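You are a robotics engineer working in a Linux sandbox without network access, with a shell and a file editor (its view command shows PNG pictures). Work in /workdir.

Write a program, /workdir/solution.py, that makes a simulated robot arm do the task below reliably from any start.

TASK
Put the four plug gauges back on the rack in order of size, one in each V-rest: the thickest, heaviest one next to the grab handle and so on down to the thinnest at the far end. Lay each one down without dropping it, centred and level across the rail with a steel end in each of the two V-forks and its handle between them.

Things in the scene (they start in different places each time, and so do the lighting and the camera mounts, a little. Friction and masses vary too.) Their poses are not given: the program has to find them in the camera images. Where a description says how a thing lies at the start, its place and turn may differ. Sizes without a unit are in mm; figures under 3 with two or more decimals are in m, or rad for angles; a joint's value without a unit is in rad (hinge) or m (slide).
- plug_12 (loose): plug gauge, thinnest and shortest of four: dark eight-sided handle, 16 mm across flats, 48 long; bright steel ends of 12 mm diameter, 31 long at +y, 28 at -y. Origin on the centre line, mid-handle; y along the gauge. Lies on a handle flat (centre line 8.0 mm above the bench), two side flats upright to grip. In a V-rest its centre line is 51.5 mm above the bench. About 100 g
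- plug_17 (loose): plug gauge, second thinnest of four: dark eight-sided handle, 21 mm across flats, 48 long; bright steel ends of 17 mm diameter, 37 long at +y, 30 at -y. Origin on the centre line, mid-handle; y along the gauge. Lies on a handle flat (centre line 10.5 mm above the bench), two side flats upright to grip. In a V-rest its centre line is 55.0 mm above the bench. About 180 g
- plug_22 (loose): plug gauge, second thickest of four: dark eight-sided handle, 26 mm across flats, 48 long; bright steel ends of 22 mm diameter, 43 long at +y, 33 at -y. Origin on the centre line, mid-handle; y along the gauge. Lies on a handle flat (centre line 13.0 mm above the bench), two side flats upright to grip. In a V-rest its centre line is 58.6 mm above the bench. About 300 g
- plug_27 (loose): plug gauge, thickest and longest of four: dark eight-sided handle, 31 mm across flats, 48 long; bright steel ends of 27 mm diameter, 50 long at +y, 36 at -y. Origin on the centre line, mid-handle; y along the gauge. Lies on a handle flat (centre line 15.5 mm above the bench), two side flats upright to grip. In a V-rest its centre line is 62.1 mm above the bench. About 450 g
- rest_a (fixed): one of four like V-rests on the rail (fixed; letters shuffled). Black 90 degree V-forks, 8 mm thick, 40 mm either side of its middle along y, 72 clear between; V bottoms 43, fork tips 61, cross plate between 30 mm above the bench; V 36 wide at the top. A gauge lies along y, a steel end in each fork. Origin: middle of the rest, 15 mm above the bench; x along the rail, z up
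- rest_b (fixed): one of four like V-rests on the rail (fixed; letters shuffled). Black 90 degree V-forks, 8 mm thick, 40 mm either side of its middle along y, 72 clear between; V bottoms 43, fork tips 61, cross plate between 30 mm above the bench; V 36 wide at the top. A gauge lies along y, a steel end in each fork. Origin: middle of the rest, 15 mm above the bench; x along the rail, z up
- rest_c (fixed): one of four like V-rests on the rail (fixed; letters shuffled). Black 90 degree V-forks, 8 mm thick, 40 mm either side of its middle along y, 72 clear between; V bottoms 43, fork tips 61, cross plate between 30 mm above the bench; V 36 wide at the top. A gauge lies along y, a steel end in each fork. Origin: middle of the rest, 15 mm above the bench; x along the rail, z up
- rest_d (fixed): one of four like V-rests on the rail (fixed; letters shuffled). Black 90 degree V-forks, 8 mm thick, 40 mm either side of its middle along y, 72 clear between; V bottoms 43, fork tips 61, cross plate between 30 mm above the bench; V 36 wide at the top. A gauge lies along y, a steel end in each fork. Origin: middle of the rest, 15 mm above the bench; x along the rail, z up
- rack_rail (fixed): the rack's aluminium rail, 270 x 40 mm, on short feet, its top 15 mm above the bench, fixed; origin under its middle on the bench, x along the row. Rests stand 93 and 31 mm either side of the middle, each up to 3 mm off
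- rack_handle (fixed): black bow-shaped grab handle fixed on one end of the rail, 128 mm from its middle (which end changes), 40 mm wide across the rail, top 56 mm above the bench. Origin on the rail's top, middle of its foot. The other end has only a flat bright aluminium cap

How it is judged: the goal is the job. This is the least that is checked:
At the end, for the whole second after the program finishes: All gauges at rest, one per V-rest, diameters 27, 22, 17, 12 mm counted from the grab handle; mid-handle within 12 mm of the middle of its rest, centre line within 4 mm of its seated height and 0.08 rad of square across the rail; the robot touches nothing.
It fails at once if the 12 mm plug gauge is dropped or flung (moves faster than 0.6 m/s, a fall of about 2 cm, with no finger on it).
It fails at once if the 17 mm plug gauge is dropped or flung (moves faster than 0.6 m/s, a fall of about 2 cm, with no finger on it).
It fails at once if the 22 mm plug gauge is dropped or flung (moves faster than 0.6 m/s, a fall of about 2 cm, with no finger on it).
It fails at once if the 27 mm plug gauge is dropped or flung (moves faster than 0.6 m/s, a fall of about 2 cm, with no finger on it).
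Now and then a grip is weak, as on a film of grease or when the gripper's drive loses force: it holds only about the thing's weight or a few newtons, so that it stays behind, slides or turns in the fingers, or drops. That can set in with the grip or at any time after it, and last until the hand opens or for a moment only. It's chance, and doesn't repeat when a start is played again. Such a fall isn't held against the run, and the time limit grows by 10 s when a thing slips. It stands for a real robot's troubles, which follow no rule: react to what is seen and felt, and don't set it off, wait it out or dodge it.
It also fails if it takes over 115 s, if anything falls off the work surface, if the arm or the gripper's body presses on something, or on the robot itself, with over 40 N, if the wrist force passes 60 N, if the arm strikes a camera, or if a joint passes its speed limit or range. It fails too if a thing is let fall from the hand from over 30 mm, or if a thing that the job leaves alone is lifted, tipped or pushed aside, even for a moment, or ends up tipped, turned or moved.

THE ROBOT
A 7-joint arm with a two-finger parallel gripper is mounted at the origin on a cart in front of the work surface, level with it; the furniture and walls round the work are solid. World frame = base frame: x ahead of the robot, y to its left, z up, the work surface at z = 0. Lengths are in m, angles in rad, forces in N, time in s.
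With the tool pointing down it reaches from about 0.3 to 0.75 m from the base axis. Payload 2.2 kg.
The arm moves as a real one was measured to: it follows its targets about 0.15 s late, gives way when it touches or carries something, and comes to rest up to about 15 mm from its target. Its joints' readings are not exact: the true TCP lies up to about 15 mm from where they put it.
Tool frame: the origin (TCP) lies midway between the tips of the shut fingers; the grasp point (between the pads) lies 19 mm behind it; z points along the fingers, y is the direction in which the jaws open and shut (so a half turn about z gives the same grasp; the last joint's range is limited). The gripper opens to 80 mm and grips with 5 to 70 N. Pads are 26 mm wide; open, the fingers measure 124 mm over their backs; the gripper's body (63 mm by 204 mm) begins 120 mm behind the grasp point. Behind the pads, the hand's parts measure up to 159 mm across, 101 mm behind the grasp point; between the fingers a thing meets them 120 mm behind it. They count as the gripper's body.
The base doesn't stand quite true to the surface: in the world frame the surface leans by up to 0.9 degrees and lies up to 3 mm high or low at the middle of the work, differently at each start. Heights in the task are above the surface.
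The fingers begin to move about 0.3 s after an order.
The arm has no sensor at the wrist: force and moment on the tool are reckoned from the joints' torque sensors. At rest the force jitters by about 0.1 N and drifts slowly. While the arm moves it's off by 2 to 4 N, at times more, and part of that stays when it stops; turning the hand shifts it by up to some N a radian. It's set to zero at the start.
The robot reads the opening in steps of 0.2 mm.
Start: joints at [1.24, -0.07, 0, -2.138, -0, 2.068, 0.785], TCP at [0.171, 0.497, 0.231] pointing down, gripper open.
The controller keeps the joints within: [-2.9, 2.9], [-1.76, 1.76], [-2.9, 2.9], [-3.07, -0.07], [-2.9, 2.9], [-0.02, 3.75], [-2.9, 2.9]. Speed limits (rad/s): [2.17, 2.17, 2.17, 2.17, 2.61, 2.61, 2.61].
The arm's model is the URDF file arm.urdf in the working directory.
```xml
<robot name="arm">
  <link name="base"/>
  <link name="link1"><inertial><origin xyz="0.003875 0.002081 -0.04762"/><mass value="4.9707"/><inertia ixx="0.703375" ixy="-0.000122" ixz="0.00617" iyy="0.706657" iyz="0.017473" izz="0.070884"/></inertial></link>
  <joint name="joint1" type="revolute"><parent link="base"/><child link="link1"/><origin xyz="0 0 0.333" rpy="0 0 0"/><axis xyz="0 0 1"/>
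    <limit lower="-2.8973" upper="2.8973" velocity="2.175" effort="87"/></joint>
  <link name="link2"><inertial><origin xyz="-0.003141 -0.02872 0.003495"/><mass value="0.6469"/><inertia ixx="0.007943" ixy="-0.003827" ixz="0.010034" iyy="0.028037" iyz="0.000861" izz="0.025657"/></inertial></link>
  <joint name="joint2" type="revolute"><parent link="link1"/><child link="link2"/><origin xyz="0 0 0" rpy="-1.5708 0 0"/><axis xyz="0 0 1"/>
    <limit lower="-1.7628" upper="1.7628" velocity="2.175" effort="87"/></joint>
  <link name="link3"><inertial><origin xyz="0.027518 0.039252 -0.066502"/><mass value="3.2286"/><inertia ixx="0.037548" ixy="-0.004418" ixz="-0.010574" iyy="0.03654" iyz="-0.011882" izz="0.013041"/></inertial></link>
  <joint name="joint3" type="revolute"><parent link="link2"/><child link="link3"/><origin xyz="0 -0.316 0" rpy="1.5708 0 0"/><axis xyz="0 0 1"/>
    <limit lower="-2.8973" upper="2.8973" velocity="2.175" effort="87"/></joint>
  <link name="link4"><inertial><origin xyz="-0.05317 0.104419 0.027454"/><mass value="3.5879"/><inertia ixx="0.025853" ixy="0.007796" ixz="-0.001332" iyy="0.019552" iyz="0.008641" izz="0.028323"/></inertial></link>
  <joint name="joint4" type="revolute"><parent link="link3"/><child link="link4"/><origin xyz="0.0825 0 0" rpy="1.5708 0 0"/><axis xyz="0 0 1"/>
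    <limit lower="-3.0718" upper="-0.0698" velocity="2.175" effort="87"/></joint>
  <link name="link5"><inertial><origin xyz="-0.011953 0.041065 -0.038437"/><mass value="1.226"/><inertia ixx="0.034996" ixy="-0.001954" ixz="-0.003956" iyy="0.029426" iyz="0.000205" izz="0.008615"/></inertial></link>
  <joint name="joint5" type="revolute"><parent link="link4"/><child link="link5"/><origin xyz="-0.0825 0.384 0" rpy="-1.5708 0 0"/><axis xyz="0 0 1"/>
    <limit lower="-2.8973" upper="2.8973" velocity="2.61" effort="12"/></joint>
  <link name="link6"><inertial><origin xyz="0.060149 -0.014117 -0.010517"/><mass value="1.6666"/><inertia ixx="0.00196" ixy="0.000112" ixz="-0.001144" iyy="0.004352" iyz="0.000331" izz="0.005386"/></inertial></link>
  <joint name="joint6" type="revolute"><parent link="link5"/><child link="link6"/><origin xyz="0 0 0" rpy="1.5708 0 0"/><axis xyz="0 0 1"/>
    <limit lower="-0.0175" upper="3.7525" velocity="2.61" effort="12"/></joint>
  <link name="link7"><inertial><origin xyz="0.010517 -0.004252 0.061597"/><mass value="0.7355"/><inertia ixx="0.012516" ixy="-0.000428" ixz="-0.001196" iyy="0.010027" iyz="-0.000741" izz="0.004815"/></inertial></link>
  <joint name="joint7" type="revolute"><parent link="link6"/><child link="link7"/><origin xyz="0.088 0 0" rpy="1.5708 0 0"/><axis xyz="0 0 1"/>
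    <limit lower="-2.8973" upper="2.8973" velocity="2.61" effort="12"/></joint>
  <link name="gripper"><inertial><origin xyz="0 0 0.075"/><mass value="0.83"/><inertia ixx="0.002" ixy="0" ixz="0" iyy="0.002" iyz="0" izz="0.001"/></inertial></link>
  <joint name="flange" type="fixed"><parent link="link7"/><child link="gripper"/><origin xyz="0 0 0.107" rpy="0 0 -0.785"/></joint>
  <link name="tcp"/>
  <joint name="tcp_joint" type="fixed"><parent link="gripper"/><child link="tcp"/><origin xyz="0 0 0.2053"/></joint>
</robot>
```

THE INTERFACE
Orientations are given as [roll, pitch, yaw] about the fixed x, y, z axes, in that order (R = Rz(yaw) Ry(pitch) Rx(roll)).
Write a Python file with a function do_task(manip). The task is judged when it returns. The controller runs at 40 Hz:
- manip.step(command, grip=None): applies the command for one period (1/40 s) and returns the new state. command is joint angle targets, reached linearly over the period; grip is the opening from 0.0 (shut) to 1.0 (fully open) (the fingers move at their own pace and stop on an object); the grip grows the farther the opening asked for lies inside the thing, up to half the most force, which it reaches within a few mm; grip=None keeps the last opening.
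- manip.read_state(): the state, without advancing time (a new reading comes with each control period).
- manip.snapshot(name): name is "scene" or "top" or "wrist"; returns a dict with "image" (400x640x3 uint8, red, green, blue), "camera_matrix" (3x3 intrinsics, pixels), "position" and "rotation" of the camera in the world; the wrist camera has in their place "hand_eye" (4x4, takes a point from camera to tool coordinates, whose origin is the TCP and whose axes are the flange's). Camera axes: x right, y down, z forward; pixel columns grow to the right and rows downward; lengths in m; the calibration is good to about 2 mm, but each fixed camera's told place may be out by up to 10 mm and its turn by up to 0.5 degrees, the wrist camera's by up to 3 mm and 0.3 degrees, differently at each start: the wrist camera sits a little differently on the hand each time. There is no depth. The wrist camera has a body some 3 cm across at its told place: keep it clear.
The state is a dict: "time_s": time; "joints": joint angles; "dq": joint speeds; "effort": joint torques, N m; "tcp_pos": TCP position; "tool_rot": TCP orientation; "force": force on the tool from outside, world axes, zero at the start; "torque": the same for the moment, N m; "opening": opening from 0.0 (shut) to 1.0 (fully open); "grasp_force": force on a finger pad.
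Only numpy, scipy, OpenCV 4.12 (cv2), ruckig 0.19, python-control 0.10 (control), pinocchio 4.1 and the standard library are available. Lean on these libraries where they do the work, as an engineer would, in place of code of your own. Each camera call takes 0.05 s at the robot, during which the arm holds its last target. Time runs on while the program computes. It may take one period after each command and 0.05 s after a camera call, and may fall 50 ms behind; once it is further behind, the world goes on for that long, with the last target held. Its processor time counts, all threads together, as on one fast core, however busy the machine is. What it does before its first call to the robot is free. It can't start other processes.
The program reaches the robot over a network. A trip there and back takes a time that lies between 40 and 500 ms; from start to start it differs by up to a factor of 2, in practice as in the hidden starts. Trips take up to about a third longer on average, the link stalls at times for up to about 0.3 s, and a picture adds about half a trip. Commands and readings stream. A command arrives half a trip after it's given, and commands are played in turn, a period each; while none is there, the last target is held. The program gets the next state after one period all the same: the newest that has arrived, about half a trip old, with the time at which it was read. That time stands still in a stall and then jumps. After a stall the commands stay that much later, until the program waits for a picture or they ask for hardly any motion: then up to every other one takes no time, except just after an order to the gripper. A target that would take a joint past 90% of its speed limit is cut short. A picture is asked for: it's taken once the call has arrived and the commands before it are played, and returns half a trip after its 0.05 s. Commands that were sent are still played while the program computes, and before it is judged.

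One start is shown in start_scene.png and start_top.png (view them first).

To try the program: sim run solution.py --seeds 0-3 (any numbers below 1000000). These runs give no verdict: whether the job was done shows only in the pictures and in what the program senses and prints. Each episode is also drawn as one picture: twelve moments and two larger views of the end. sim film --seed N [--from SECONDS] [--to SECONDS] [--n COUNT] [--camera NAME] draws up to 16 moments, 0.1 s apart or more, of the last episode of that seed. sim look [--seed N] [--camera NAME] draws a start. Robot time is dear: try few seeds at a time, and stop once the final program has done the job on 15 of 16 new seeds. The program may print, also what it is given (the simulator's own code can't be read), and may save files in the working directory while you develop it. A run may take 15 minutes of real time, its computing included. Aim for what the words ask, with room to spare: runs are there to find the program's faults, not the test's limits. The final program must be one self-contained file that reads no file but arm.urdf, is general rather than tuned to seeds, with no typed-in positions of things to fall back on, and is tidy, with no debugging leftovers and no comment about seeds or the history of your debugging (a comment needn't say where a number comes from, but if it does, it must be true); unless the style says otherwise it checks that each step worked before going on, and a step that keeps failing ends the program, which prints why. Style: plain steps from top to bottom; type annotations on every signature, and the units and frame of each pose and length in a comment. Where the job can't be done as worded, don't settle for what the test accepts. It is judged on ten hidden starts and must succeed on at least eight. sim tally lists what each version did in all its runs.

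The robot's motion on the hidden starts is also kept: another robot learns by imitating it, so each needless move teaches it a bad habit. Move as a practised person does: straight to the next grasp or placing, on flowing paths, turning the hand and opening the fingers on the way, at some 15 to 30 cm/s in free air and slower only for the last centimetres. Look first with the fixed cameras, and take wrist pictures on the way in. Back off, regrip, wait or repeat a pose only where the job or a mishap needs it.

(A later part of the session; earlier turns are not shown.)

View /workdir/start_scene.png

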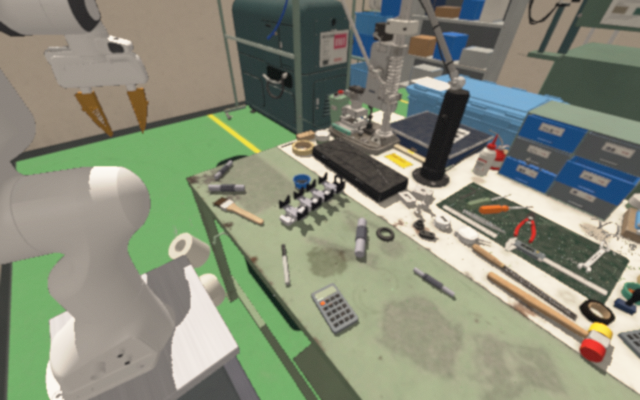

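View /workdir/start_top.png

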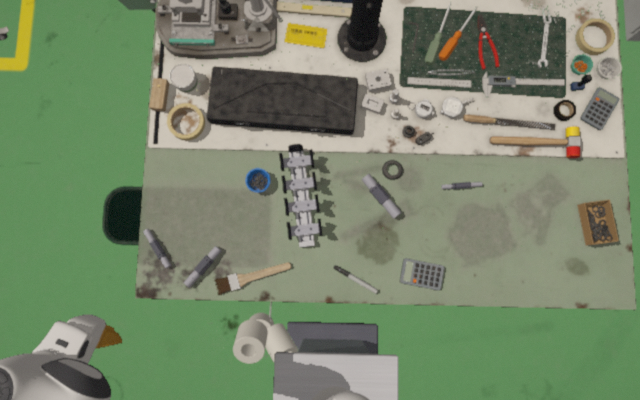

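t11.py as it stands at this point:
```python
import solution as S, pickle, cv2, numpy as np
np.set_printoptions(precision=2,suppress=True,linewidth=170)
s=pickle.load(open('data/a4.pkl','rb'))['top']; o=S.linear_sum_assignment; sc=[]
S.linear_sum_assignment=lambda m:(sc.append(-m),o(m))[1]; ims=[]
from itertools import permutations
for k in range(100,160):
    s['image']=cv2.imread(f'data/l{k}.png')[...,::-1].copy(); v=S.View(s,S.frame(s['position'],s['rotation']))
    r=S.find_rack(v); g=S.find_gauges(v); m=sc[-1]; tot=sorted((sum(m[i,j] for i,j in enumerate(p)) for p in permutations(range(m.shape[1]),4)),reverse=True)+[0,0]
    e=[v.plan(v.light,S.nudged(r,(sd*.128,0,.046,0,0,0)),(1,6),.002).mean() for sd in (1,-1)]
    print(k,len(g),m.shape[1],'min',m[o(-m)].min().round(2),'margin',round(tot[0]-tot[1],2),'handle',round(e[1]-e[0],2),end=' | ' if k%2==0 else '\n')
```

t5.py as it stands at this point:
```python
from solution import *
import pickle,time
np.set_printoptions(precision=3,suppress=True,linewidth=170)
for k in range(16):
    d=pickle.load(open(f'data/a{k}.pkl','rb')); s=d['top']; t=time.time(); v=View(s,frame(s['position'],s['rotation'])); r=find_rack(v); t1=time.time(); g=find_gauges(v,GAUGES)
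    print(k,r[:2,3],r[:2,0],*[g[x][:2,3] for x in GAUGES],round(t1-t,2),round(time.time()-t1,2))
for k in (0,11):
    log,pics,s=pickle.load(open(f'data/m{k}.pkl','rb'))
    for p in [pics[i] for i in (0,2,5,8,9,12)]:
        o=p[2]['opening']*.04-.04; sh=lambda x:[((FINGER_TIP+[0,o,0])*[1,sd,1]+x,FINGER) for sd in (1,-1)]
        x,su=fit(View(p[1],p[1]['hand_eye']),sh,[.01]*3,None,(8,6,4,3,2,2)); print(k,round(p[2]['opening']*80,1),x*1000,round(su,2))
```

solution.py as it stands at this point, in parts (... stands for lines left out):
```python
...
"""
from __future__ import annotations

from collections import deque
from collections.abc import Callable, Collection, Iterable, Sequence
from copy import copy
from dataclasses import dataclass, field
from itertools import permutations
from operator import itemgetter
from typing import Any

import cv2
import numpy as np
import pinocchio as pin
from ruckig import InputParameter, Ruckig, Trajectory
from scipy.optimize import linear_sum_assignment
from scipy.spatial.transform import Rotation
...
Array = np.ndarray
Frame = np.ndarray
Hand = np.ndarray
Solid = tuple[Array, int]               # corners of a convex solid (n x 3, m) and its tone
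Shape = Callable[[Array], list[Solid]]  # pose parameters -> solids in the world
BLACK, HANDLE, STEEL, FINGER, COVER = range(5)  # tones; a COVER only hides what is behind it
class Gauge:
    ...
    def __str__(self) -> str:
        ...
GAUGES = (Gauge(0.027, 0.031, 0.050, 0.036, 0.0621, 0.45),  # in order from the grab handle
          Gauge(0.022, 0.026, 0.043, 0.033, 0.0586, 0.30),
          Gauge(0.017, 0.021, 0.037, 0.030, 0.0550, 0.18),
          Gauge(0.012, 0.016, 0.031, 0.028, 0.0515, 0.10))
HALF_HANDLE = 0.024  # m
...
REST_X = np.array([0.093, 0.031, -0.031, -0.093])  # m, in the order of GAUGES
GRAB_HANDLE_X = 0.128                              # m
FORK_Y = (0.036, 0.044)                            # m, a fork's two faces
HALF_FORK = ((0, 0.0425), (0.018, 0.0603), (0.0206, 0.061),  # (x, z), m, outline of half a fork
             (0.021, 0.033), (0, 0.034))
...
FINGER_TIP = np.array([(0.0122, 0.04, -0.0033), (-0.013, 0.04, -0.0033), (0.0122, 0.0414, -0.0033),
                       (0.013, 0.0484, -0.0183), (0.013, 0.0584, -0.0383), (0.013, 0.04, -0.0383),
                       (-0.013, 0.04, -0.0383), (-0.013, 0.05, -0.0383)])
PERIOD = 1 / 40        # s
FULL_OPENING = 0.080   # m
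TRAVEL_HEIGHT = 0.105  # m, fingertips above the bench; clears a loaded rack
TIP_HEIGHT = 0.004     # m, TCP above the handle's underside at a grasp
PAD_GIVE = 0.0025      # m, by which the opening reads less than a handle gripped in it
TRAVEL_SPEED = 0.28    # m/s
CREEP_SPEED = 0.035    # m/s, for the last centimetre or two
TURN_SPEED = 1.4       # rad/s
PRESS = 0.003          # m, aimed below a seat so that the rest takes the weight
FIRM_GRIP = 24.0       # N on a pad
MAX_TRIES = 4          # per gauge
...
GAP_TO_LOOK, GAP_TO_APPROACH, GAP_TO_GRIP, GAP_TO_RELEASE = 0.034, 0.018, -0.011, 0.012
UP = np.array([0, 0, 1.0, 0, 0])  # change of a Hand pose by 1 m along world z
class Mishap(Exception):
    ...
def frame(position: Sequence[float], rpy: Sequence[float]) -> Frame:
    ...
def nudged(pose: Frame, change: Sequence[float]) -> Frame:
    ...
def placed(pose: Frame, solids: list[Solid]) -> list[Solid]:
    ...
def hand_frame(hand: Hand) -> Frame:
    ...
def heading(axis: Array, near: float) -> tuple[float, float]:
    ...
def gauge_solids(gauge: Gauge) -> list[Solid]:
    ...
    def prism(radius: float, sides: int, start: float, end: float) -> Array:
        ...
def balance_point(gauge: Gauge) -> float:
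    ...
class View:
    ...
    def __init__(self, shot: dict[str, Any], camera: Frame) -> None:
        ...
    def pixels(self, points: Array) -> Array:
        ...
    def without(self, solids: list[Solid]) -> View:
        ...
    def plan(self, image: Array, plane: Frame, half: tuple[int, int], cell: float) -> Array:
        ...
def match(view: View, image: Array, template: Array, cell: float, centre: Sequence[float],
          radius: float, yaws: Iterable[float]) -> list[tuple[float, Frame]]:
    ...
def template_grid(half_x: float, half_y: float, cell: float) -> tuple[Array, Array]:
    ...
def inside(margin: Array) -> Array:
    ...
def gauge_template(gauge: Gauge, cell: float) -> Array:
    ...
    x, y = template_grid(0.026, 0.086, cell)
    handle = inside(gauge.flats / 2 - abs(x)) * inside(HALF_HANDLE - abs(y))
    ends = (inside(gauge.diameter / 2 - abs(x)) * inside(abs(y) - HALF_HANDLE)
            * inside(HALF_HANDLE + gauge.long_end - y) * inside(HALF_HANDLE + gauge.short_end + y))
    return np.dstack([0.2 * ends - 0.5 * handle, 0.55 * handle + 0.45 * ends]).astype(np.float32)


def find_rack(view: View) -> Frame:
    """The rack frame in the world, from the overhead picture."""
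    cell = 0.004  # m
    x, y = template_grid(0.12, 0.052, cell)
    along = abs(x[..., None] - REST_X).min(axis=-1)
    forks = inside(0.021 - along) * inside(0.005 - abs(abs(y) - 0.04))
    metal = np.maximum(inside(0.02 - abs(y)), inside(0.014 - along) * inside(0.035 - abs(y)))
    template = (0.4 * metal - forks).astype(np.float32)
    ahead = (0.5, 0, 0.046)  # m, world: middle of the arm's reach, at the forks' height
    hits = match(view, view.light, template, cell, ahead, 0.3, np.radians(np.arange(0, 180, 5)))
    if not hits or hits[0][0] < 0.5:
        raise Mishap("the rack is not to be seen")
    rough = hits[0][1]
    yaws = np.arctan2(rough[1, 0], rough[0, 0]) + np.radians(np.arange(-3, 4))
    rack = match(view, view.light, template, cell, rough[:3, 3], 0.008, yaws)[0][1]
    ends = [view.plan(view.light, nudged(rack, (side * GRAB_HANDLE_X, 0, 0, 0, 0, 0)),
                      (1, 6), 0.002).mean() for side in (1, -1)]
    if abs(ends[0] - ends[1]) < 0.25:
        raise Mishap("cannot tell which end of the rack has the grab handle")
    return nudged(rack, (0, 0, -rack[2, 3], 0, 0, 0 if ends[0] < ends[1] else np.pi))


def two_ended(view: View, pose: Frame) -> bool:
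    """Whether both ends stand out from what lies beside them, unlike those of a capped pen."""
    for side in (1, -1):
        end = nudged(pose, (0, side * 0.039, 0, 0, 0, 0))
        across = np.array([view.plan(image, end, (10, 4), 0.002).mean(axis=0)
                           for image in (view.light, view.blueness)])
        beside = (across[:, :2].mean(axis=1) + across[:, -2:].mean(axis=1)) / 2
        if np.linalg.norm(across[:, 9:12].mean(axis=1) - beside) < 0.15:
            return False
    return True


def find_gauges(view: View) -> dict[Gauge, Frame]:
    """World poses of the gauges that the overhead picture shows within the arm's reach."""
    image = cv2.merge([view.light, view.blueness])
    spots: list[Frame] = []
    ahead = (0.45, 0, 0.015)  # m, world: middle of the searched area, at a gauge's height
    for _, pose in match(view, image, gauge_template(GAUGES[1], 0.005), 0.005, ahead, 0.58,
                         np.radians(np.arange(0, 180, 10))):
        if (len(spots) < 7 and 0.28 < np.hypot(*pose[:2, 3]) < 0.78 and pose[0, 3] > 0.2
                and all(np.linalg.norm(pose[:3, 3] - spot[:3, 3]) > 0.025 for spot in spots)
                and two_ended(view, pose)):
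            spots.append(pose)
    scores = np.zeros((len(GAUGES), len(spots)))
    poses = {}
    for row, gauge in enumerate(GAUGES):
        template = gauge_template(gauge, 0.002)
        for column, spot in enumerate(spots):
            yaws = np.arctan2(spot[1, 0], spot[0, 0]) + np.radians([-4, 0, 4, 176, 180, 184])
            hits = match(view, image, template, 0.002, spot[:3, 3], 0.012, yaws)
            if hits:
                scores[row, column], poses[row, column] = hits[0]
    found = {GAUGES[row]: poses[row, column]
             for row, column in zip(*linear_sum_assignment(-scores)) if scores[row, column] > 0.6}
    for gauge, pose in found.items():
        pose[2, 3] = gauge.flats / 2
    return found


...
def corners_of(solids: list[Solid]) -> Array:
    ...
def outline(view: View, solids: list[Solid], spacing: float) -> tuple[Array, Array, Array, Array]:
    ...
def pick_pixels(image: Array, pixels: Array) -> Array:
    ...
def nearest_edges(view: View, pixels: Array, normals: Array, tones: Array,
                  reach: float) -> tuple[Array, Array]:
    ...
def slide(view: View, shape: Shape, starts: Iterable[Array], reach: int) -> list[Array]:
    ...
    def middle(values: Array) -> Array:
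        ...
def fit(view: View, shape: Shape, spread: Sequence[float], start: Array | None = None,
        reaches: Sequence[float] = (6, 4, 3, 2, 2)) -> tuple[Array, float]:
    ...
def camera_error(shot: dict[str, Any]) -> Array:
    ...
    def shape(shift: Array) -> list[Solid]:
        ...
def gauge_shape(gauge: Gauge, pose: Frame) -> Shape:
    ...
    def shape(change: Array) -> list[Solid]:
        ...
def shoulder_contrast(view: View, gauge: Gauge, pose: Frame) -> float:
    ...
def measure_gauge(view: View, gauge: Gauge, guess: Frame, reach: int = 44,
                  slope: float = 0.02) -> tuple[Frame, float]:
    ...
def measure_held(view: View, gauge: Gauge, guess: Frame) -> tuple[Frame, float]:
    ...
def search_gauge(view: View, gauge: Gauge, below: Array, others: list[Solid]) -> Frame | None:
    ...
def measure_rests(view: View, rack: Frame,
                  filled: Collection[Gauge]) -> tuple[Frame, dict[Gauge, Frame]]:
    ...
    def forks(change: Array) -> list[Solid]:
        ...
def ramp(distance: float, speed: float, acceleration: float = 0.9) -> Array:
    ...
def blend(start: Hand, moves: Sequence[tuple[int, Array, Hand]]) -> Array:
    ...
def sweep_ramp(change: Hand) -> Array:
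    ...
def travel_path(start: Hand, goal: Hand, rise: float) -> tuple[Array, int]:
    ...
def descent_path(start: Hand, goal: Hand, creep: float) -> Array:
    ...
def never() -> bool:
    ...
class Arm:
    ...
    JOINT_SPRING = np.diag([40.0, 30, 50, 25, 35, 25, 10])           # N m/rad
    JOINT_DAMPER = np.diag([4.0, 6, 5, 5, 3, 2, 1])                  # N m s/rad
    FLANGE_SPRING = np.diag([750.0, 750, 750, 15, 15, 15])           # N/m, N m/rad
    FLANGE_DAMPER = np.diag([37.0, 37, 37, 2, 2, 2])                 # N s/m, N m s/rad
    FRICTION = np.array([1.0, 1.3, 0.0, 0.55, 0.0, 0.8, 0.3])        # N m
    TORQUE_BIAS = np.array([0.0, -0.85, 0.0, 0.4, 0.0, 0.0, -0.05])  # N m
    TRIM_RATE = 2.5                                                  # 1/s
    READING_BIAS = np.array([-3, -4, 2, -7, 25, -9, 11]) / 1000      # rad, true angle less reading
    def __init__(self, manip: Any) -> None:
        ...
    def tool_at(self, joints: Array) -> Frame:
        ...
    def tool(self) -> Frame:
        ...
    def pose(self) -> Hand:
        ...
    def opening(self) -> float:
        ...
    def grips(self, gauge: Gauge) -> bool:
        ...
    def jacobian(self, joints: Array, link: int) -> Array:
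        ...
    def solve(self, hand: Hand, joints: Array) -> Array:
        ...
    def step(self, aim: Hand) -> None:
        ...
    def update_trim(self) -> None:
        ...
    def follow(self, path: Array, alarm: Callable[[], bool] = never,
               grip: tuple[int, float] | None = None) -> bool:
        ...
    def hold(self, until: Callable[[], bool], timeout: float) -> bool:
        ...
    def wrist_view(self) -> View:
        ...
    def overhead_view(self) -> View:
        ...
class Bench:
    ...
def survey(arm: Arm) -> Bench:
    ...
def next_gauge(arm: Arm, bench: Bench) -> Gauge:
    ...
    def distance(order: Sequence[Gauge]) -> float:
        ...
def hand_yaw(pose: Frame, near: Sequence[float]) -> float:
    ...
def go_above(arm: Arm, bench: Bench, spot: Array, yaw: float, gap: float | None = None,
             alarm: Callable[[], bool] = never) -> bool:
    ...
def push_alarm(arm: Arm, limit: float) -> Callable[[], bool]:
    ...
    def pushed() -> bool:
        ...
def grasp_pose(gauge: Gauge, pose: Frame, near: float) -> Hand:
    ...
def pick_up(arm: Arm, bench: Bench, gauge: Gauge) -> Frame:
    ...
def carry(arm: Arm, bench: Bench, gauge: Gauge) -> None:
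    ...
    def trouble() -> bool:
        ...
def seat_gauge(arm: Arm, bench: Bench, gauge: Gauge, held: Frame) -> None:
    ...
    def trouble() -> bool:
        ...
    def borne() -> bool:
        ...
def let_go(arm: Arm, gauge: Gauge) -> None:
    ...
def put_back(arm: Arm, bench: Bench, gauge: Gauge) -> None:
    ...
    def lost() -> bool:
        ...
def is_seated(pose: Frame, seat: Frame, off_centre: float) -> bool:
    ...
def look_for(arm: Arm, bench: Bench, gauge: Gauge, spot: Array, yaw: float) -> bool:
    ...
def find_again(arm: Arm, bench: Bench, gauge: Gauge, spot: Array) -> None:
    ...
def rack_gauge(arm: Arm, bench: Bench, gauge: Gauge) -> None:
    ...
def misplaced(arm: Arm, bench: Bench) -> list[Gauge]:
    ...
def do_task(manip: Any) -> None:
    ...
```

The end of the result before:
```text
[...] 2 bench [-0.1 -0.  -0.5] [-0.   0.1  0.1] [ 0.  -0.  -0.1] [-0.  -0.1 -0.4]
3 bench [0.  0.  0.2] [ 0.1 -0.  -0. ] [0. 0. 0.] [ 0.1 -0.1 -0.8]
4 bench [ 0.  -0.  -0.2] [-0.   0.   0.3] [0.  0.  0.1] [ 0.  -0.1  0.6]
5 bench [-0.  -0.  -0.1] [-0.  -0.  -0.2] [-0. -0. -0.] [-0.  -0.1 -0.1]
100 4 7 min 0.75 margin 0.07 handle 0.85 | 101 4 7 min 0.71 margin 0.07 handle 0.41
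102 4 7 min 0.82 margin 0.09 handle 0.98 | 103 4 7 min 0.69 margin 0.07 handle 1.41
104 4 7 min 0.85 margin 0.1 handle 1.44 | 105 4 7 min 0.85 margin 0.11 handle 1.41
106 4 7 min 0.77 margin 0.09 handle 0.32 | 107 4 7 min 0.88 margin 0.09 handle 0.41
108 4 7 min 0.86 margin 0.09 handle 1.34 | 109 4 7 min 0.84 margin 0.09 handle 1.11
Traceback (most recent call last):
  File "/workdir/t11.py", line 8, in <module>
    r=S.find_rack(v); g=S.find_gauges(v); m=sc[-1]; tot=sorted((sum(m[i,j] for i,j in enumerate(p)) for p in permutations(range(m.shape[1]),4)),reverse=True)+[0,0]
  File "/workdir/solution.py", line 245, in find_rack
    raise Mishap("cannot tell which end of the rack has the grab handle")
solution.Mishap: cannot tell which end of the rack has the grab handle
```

```bash
cd /workdir; cat > t12.py <<'E'
import solution as S, pickle, cv2, numpy as np
src=open('solution.py').read().replace("abs(ends[0] - ends[1]) < 0.25","False"); import types,sys; S=types.ModuleType('x'); sys.modules['x']=S; exec(src,S.__dict__)
s0=pickle.load(open('data/a4.pkl','rb'))['top']; R=[]
for k in [*range(16),*range(100,160)]:
    s=pickle.load(open(f'data/a{k}.pkl','rb'))['top'] if k<100 else dict(s0,image=cv2.imread(f'data/l{k}.png')[...,::-1].copy())
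    v=S.View(s,S.frame(s['position'],s['rotation'])); r=S.nudged(S.find_rack(v),(0,0,.046,0,0,0))
    e=[v.plan(v.light,S.nudged(r,(sd*.128,0,0,0,0,0)),(1,6),.002).mean() for sd in (1,-1)]
    im=v.plan(s['image'][...,::-1].copy(),r,(255,90),1/1500); 
    for x in (-192,192): cv2.circle(im,(255+x,90),2,(0,0,255),-1)
    cv2.putText(im,f'{k} {e[1]-e[0]:.2f}',(0,15),0,.6,(0,0,255)); R.append((e[1]-e[0],im))
R.sort(key=lambda x:x[0]); print(np.round([r[0] for r in R],2)); ims=[r[1] for r in R[:15]+R[-3:]]
cv2.imwrite('m.png',np.vstack([np.hstack(ims[i:i+3]) for i in range(0,18,3)]))
E
python t12.py
```

View /workdir/m.png

```text
[0.05 0.19 0.23 0.29 0.32 0.33 0.36 0.41 0.41 0.68 0.83 0.85 0.85 0.92
 0.94 0.94 0.95 0.96 0.96 0.97 0.98 0.99 1.02 1.04 1.05 1.08 1.09 1.1
 1.1  1.11 1.12 1.15 1.16 1.19 1.19 1.22 1.23 1.23 1.24 1.25 1.26 1.27
 1.28 1.29 1.29 1.3  1.33 1.33 1.34 1.35 1.38 1.39 1.4  1.41 1.41 1.41
 1.41 1.43 1.44 1.44 1.44 1.47 1.48 1.48 1.49 1.49 1.5  1.51 1.51 1.55
 1.55 1.61 1.63 1.63 1.64 1.7 ]
```

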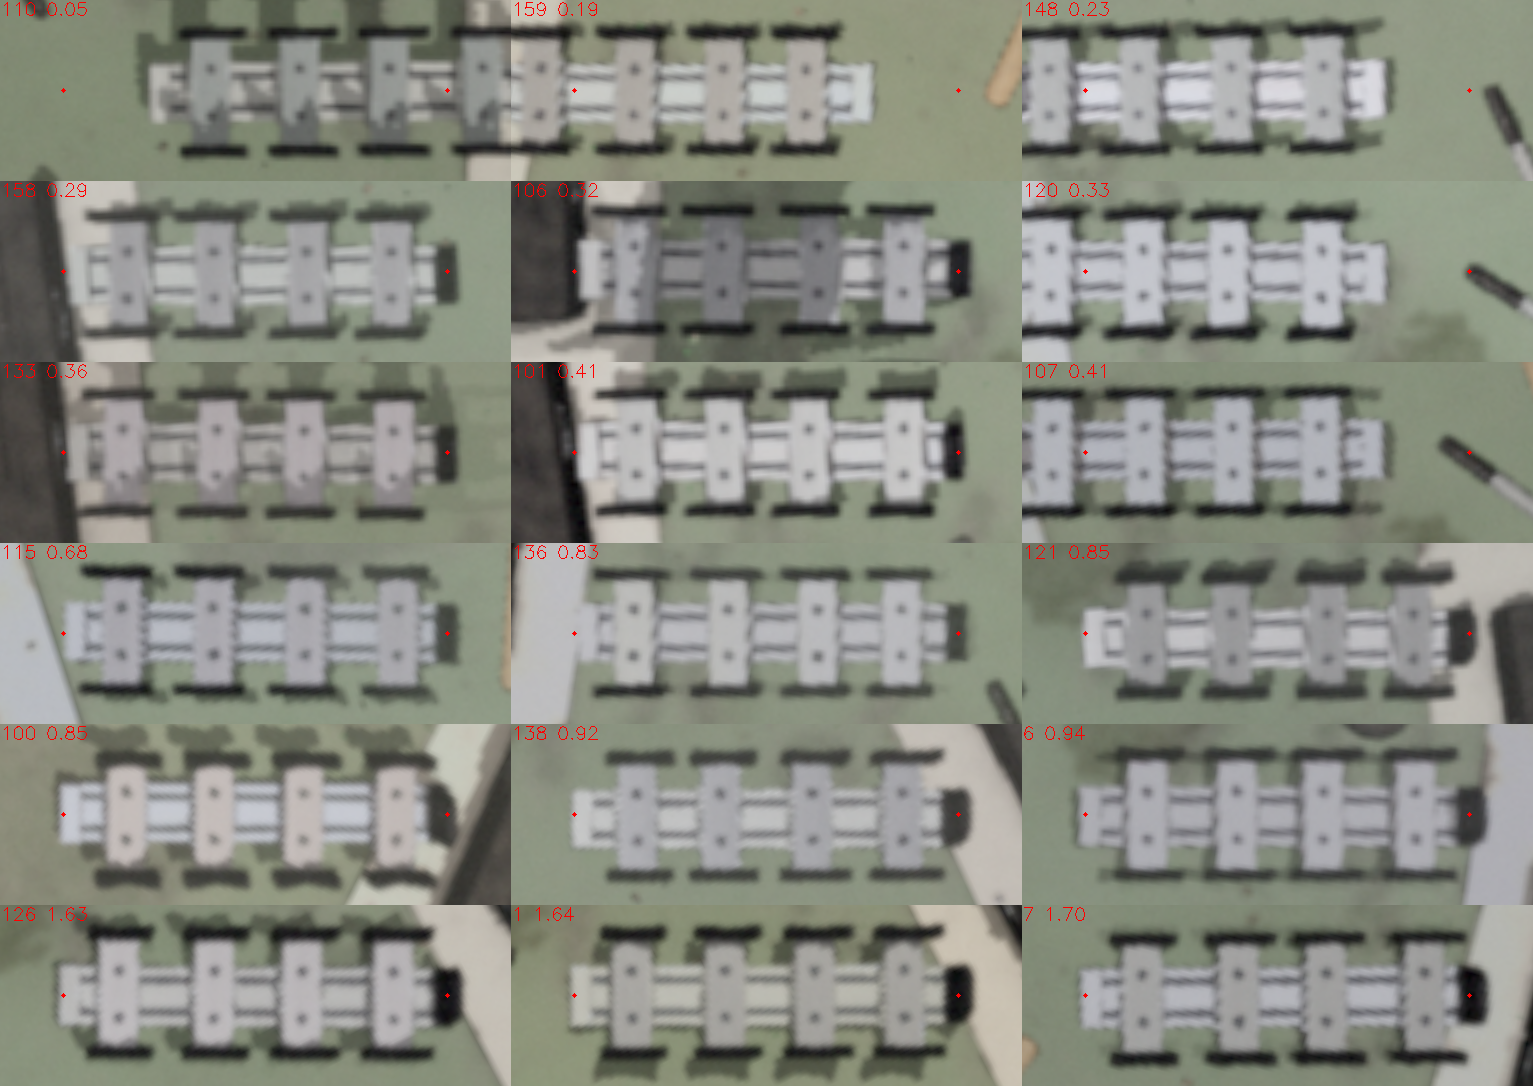

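```bash
cd /workdir; python - <<'E'
s=open('solution.py').read()
def between(a,b,new):
    global s
    i=s.index(a); j=s.index(b,i); s=s[:i]+new+s[j:]
s=s.replace('''def find_rack(''','''def light_at(view: View, pose: Frame, offset: Sequence[float], half: tuple[int, int]) -> float:
    """Mean light of a patch at an offset (m) in a world frame, half (x, y) mm each way."""
    return float(view.plan(view.light, nudged(pose, (*offset, 0, 0, 0)), half, 0.001).mean())


def faintest_rest(view: View, pose: Frame) -> float:
    """Least contrast of a rest's plate against its forks, for a world pose amid the forks."""
    return min(light_at(view, pose, (x, 0, 0), (8, 25)) - light_at(view, pose, (x, y, 0), (14, 2))
               for x in REST_X for y in (-0.04, 0.04))


def find_rack(''')
between("    if not hits or hits[0][0] < 0.5:","def two_ended",'''    # The row of rests also matches when shifted by one, so every rest must be there.
    rough = max((pose for _, pose in hits[:12]), key=partial(faintest_rest, view), default=None)
    if rough is None or faintest_rest(view, rough) < 0.2:
        raise Mishap("the rack is not to be seen")
    yaws = np.arctan2(rough[1, 0], rough[0, 0]) + np.radians(np.arange(-4, 5))
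    rack = match(view, view.light, template, cell, rough[:3, 3], 0.008, yaws)[0][1]
    rack[2, 3] = 0
    ends = [light_at(view, rack, (side * GRAB_HANDLE_X, 0, 0.018), (3, 12)) for side in (1, -1)]
    if abs(ends[0] - ends[1]) < 0.15:
        raise Mishap("cannot tell which end of the rack has the grab handle")
    return rack if ends[0] < ends[1] else nudged(rack, (0, 0, 0, 0, 0, np.pi))


''')
s=s.replace("from itertools","from functools import partial\nfrom itertools")
open('solution.py','w').write(s)
E
for s in $(seq 160 219); do f=$(sim look --seed $s --camera top | awk '{print $2}'); mv $f data/l$s.png; done
cat > t12.py <<'E'
import solution as S, pickle, cv2, numpy as np
from itertools import permutations
np.set_printoptions(precision=2,suppress=True,linewidth=170)
s0=pickle.load(open('data/a4.pkl','rb'))['top']; R=[]; o=S.linear_sum_assignment; sc=[]
S.linear_sum_assignment=lambda m:(sc.append(-m),o(m))[1]; G=[]
for k in [*range(16),*range(100,220)]:
    s=pickle.load(open(f'data/a{k}.pkl','rb'))['top'] if k<100 else dict(s0,image=cv2.imread(f'data/l{k}.png')[...,::-1].copy())
    v=S.View(s,S.frame(s['position'],s['rotation'])); r0=S.find_rack(v); r=S.nudged(r0,(0,0,.046,0,0,0))
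    e=[S.light_at(v,r0,(-.128,0,z),(3,12))-S.light_at(v,r0,(.128,0,z),(3,12)) for z in (.018,.026,.034)]
    im=v.plan(s['image'][...,::-1].copy(),r,(110,40),1/700); cv2.putText(im,f'{k}',(0,12),0,.4,(0,0,255)); R.append((e,S.faintest_rest(v,r),im))
    g=S.find_gauges(v); m=sc[-1]; tot=sorted((sum(m[i,j] for i,j in enumerate(p)) for p in permutations(range(m.shape[1]),4)),reverse=True)
    im=s['image'][...,::-1].copy()
    for x,p in g.items(): cv2.putText(im,str(x)[:2],tuple(v.pixels(p[None,:3,3])[0].astype(int)),0,.45,(0,0,255))
    G.append((len(g),m[o(-m)].min(),tot[0]-tot[1],k,im[110:330,110:560]))
print(np.sort([r[0] for r in R],0)[:6].T,np.sort([r[1] for r in R])[:8])
ims=[r[2] for r in R]; cv2.imwrite('m.png',np.vstack([np.hstack(ims[i:i+8]) for i in range(0,136,8)]))
print(min(g[0] for g in G)); A=sorted(G,key=lambda g:g[1])[:6]+sorted(G,key=lambda g:g[2])[:6]; print([(g[3],round(float(g[1]),2),round(float(g[2]),2)) for g in A])
cv2.imwrite('m2.png',np.vstack([np.hstack([g[4] for g in A[i:i+3]]) for i in range(0,12,3)]))
E
python t12.py
```

View /workdir/m.png

View /workdir/m2.png

```text
[[0.43 0.46 0.49 0.49 0.5  0.52]
 [0.53 0.65 0.71 0.76 0.76 0.76]
 [0.45 0.59 0.59 0.64 0.66 0.76]] [0.45 0.48 0.48 0.53 0.56 0.57 0.58 0.59]
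3
[(134, 0.47, 0.03), (118, 0.58, 0.07), (185, 0.59, 0.07), (132, 0.63, 0.08), (135, 0.63, 0.06), (149, 0.64, 0.1), (134, 0.47, 0.03), (137, 0.69, 0.05), (179, 0.78, 0.05), (3, 0.75, 0.06), (135, 0.63, 0.06), (154, 0.71, 0.06)]
```

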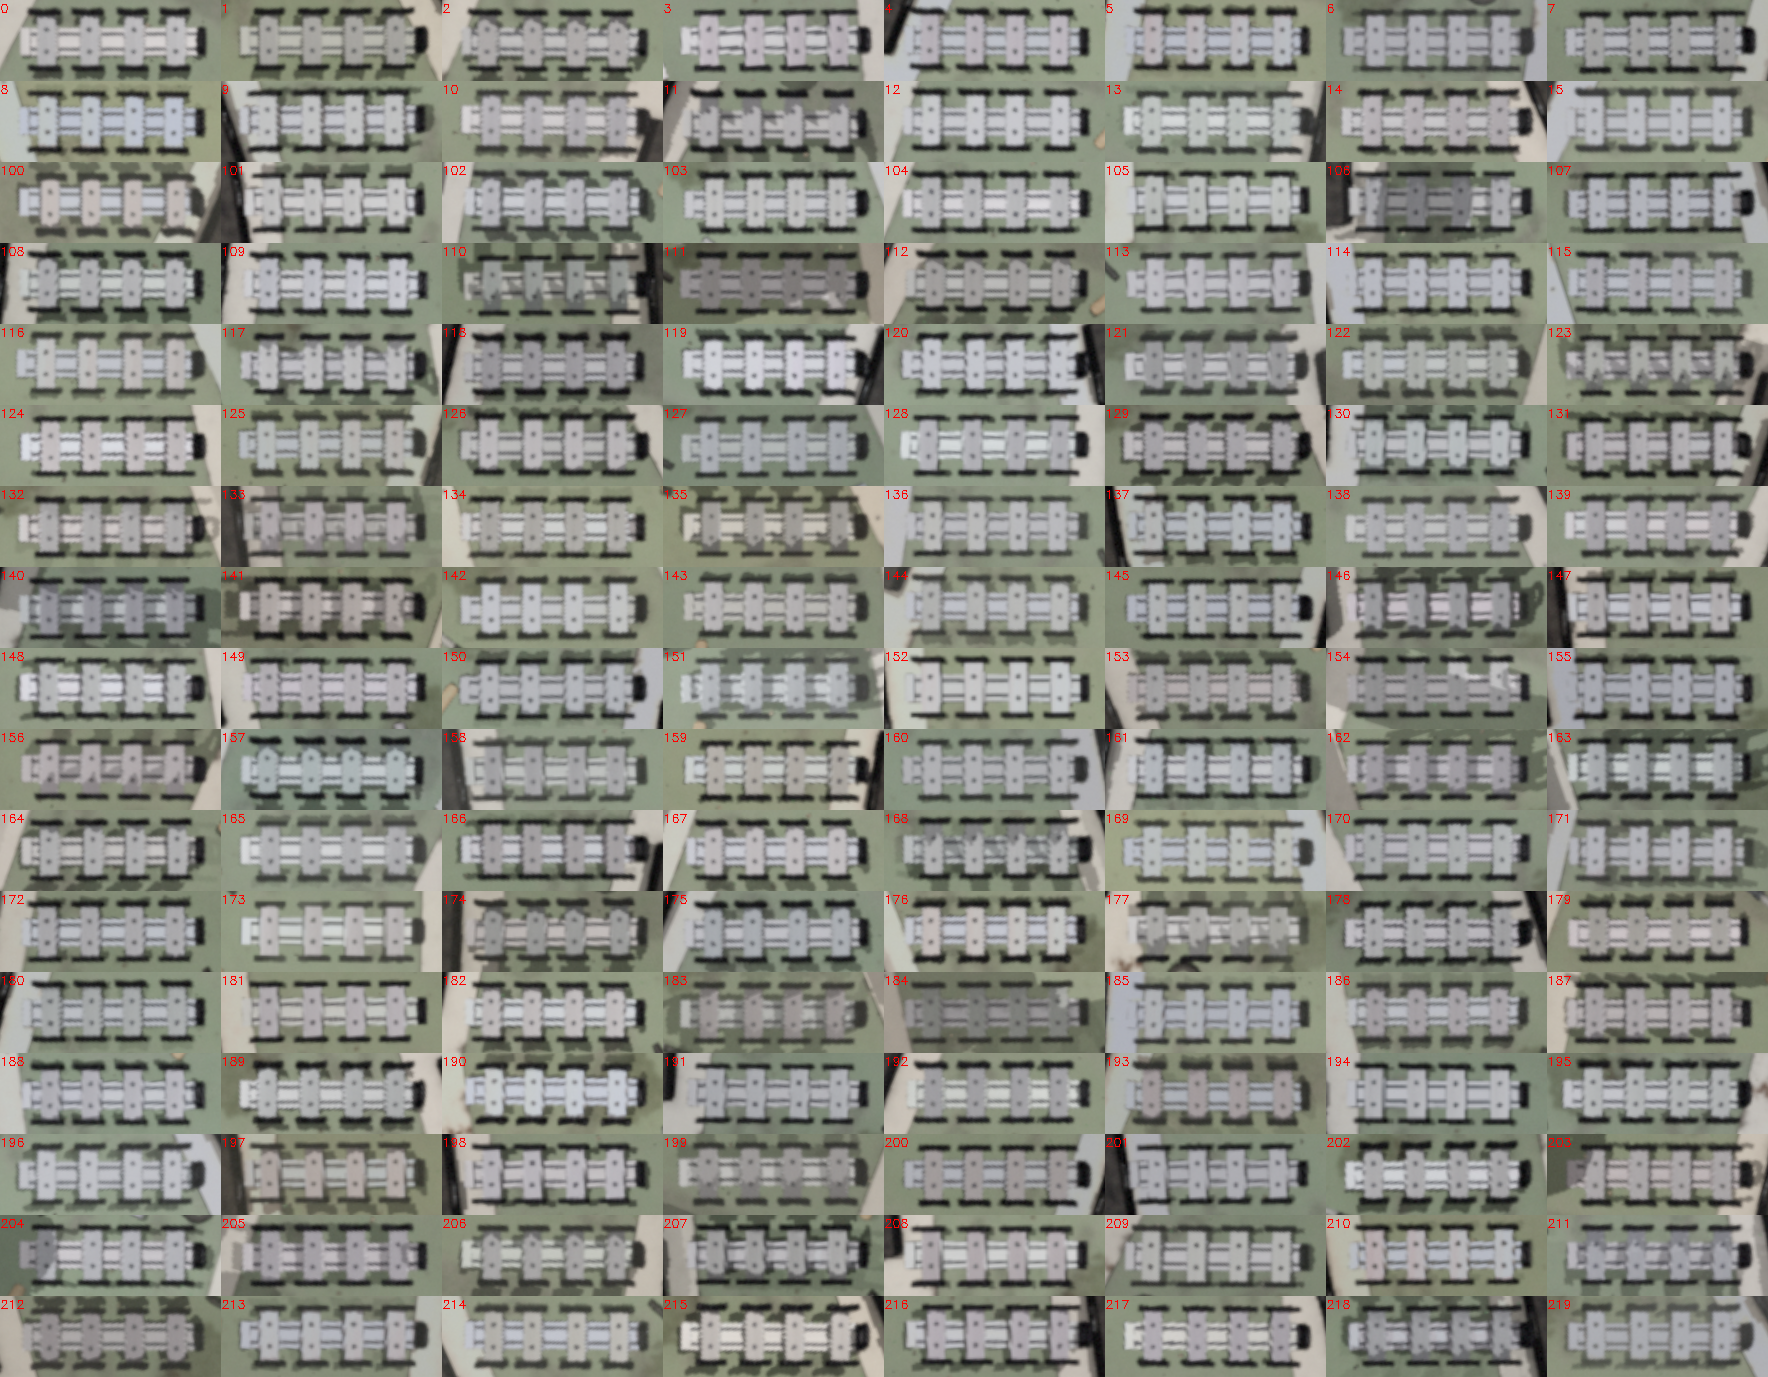

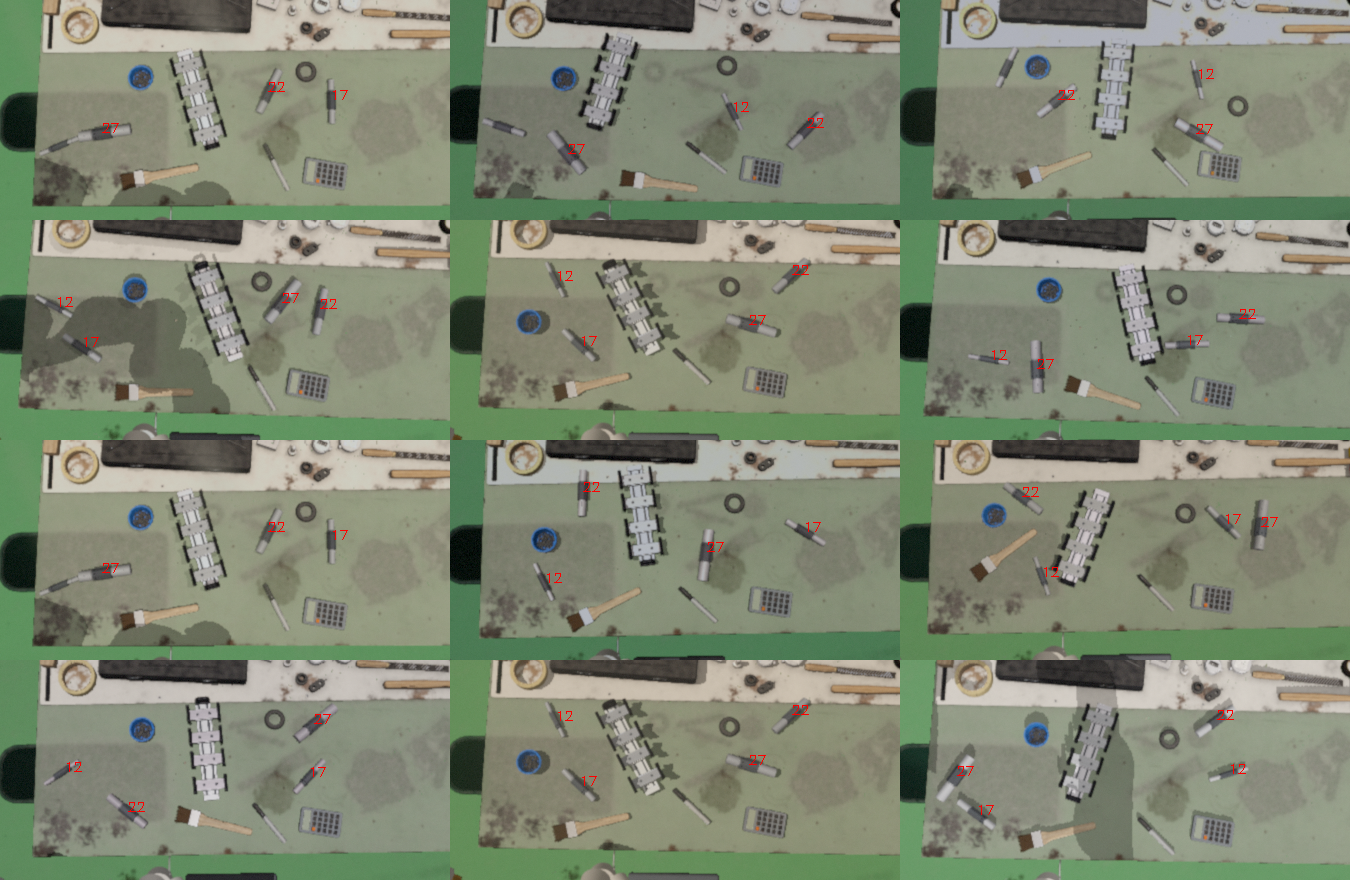

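```bash
cd /workdir; sed -i 's/GRAB_HANDLE_X, 0, 0.018)/GRAB_HANDLE_X, 0, 0.026)/' solution.py; cat > t13.py <<'E'
from solution import *
import pickle
np.set_printoptions(precision=3,suppress=True,linewidth=170)
s0=pickle.load(open('data/a4.pkl','rb'))['top']
for k in (134,118,185,137,132):
    s=dict(s0,image=cv2.imread(f'data/l{k}.png')[...,::-1].copy()); v=View(s,frame(s['position'],s['rotation'])); image=cv2.merge([v.light,v.blueness]); sp=[]
    for sc,p in match(v,image,gauge_template(GAUGES[1],.005),.005,(.45,0,.015),.58,np.radians(np.arange(0,180,10))):
        if len(sp)<8 and all(np.linalg.norm(p[:3,3]-o[:3,3])>.025 for o in sp):
            sp.append(p); c=[]
            for side in (1,-1):
                a=np.array([v.plan(im,nudged(p,(0,side*.039,0,0,0,0)),(10,4),.002).mean(0) for im in (v.light,v.blueness)]); c.append(np.linalg.norm(a[:,9:12].mean(1)-(a[:,:2].mean(1)+a[:,-2:].mean(1))/2))
            print(k,round(sc,2),p[:2,3],round(np.hypot(*p[:2,3]),2),np.array(c))
E
python t13.py
```

```text
134 0.86 [ 0.565 -0.101] 0.57 [0.484 0.523]
134 0.82 [ 0.535 -0.26 ] 0.59 [0.563 0.491]
134 0.79 [0.472 0.334] 0.58 [0.489 0.404]
134 0.51 [0.31  0.472] 0.56 [0.36  0.095]
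134 0.51 [ 0.599 -0.208] 0.63 [0.021 0.016]
134 0.51 [ 0.367 -0.239] 0.44 [0.323 0.112]
134 0.5 [ 0.709 -0.249] 0.75 [0.122 0.079]
134 0.48 [ 0.515 -0.514] 0.73 [0.061 0.043]
118 0.88 [ 0.461 -0.324] 0.56 [0.483 0.535]
118 0.77 [0.419 0.294] 0.51 [0.556 0.578]
118 0.74 [ 0.51  -0.133] 0.53 [0.54  0.403]
118 0.56 [ 0.42  -0.027] 0.42 [0.578 0.051]
118 0.5 [ 0.372 -0.21 ] 0.43 [0.3  0.09]
118 0.49 [ 0.707 -0.221] 0.74 [0.105 0.028]
118 0.49 [0.01  0.355] 0.36 [0.099 0.099]
118 0.49 [0.487 0.439] 0.66 [0.338 0.697]
185 0.87 [0.555 0.186] 0.59 [0.581 0.629]
185 0.77 [ 0.451 -0.168] 0.48 [0.749 0.826]
185 0.74 [ 0.593 -0.178] 0.62 [0.6   0.511]
185 0.5 [ 0.402 -0.067] 0.41 [0.477 0.073]
185 0.49 [ 0.475 -0.037] 0.48 [0.02  0.026]
185 0.48 [ 0.385 -0.227] 0.45 [0.278 0.081]
185 0.47 [0.635 0.32 ] 0.71 [0.545 0.519]
185 0.47 [ 0.542 -0.492] 0.73 [0.033 0.034]
137 0.84 [ 0.509 -0.066] 0.51 [0.754 0.704]
137 0.84 [ 0.556 -0.327] 0.64 [0.534 0.672]
137 0.67 [0.447 0.356] 0.57 [0.567 0.269]
137 0.65 [0.685 0.25 ] 0.73 [0.656 0.15 ]
137 0.57 [ 0.405 -0.008] 0.4 [0.51  0.013]
137 0.49 [0.567 0.365] 0.67 [0.046 0.063]
137 0.49 [ 0.399 -0.23 ] 0.46 [0.33  0.116]
137 0.47 [0.398 0.449] 0.6 [0.153 0.023]
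132 0.79 [ 0.566 -0.234] 0.61 [0.662 0.496]
132 0.77 [ 0.59  -0.137] 0.61 [0.601 0.598]
132 0.74 [0.487 0.387] 0.62 [0.495 0.562]
132 0.53 [0.045 0.415] 0.42 [0.076 0.076]
132 0.52 [0.596 0.453] 0.75 [0.502 0.582]
132 0.51 [ 0.725 -0.216] 0.76 [0.104 0.09 ]
132 0.5 [ 0.01 -0.24] 0.24 [0.064 0.059]
132 0.49 [ 0.39  -0.198] 0.44 [0.325 0.179]
```

```bash
cd /workdir; python - <<'E'
s=open('solution.py').read()
s=s.replace('''def find_gauges(''','''def foreground(image: Array) -> Array:
    """The image less its local median, which takes out bench edges, stains and wide shadows."""
    middle = np.median(image)
    levels = np.clip((image - middle) * 60 + 128, 0, 255).astype(np.uint8)
    return (image - middle - (cv2.medianBlur(levels, 31) - 128.0) / 60).astype(np.float32)


def find_gauges(''')
s=s.replace("cv2.merge([view.light, view.blueness])","cv2.merge([foreground(view.light), foreground(view.blueness)])").replace("beside) < 0.15","beside) < 0.11")
open('solution.py','w').write(s)
s=open('t12.py').read()
s=s.replace("G.append((len(g),","F.append(np.sort(m.max(0))[-5]); G.append((len(g),").replace("G=[]","G=[];F=[]")+"print('best impostor',np.sort(F)[-8:])\n"
open('t12.py','w').write(s)
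E
python t12.py
```

View /workdir/m2.png

```text
[[0.43 0.46 0.49 0.49 0.5  0.52]
 [0.53 0.65 0.71 0.76 0.76 0.76]
 [0.45 0.59 0.59 0.64 0.66 0.76]] [0.45 0.48 0.48 0.53 0.56 0.57 0.58 0.59]
4
[(134, 0.63, 0.03), (141, 0.64, 0.03), (157, 0.69, 0.06), (149, 0.7, 0.09), (207, 0.7, 0.09), (146, 0.71, 0.07), (134, 0.63, 0.03), (141, 0.64, 0.03), (179, 0.78, 0.05), (157, 0.69, 0.06), (6, 0.8, 0.06), (100, 0.74, 0.07)]
best impostor [0.64 0.64 0.64 0.64 0.65 0.65 0.65 0.68]
```

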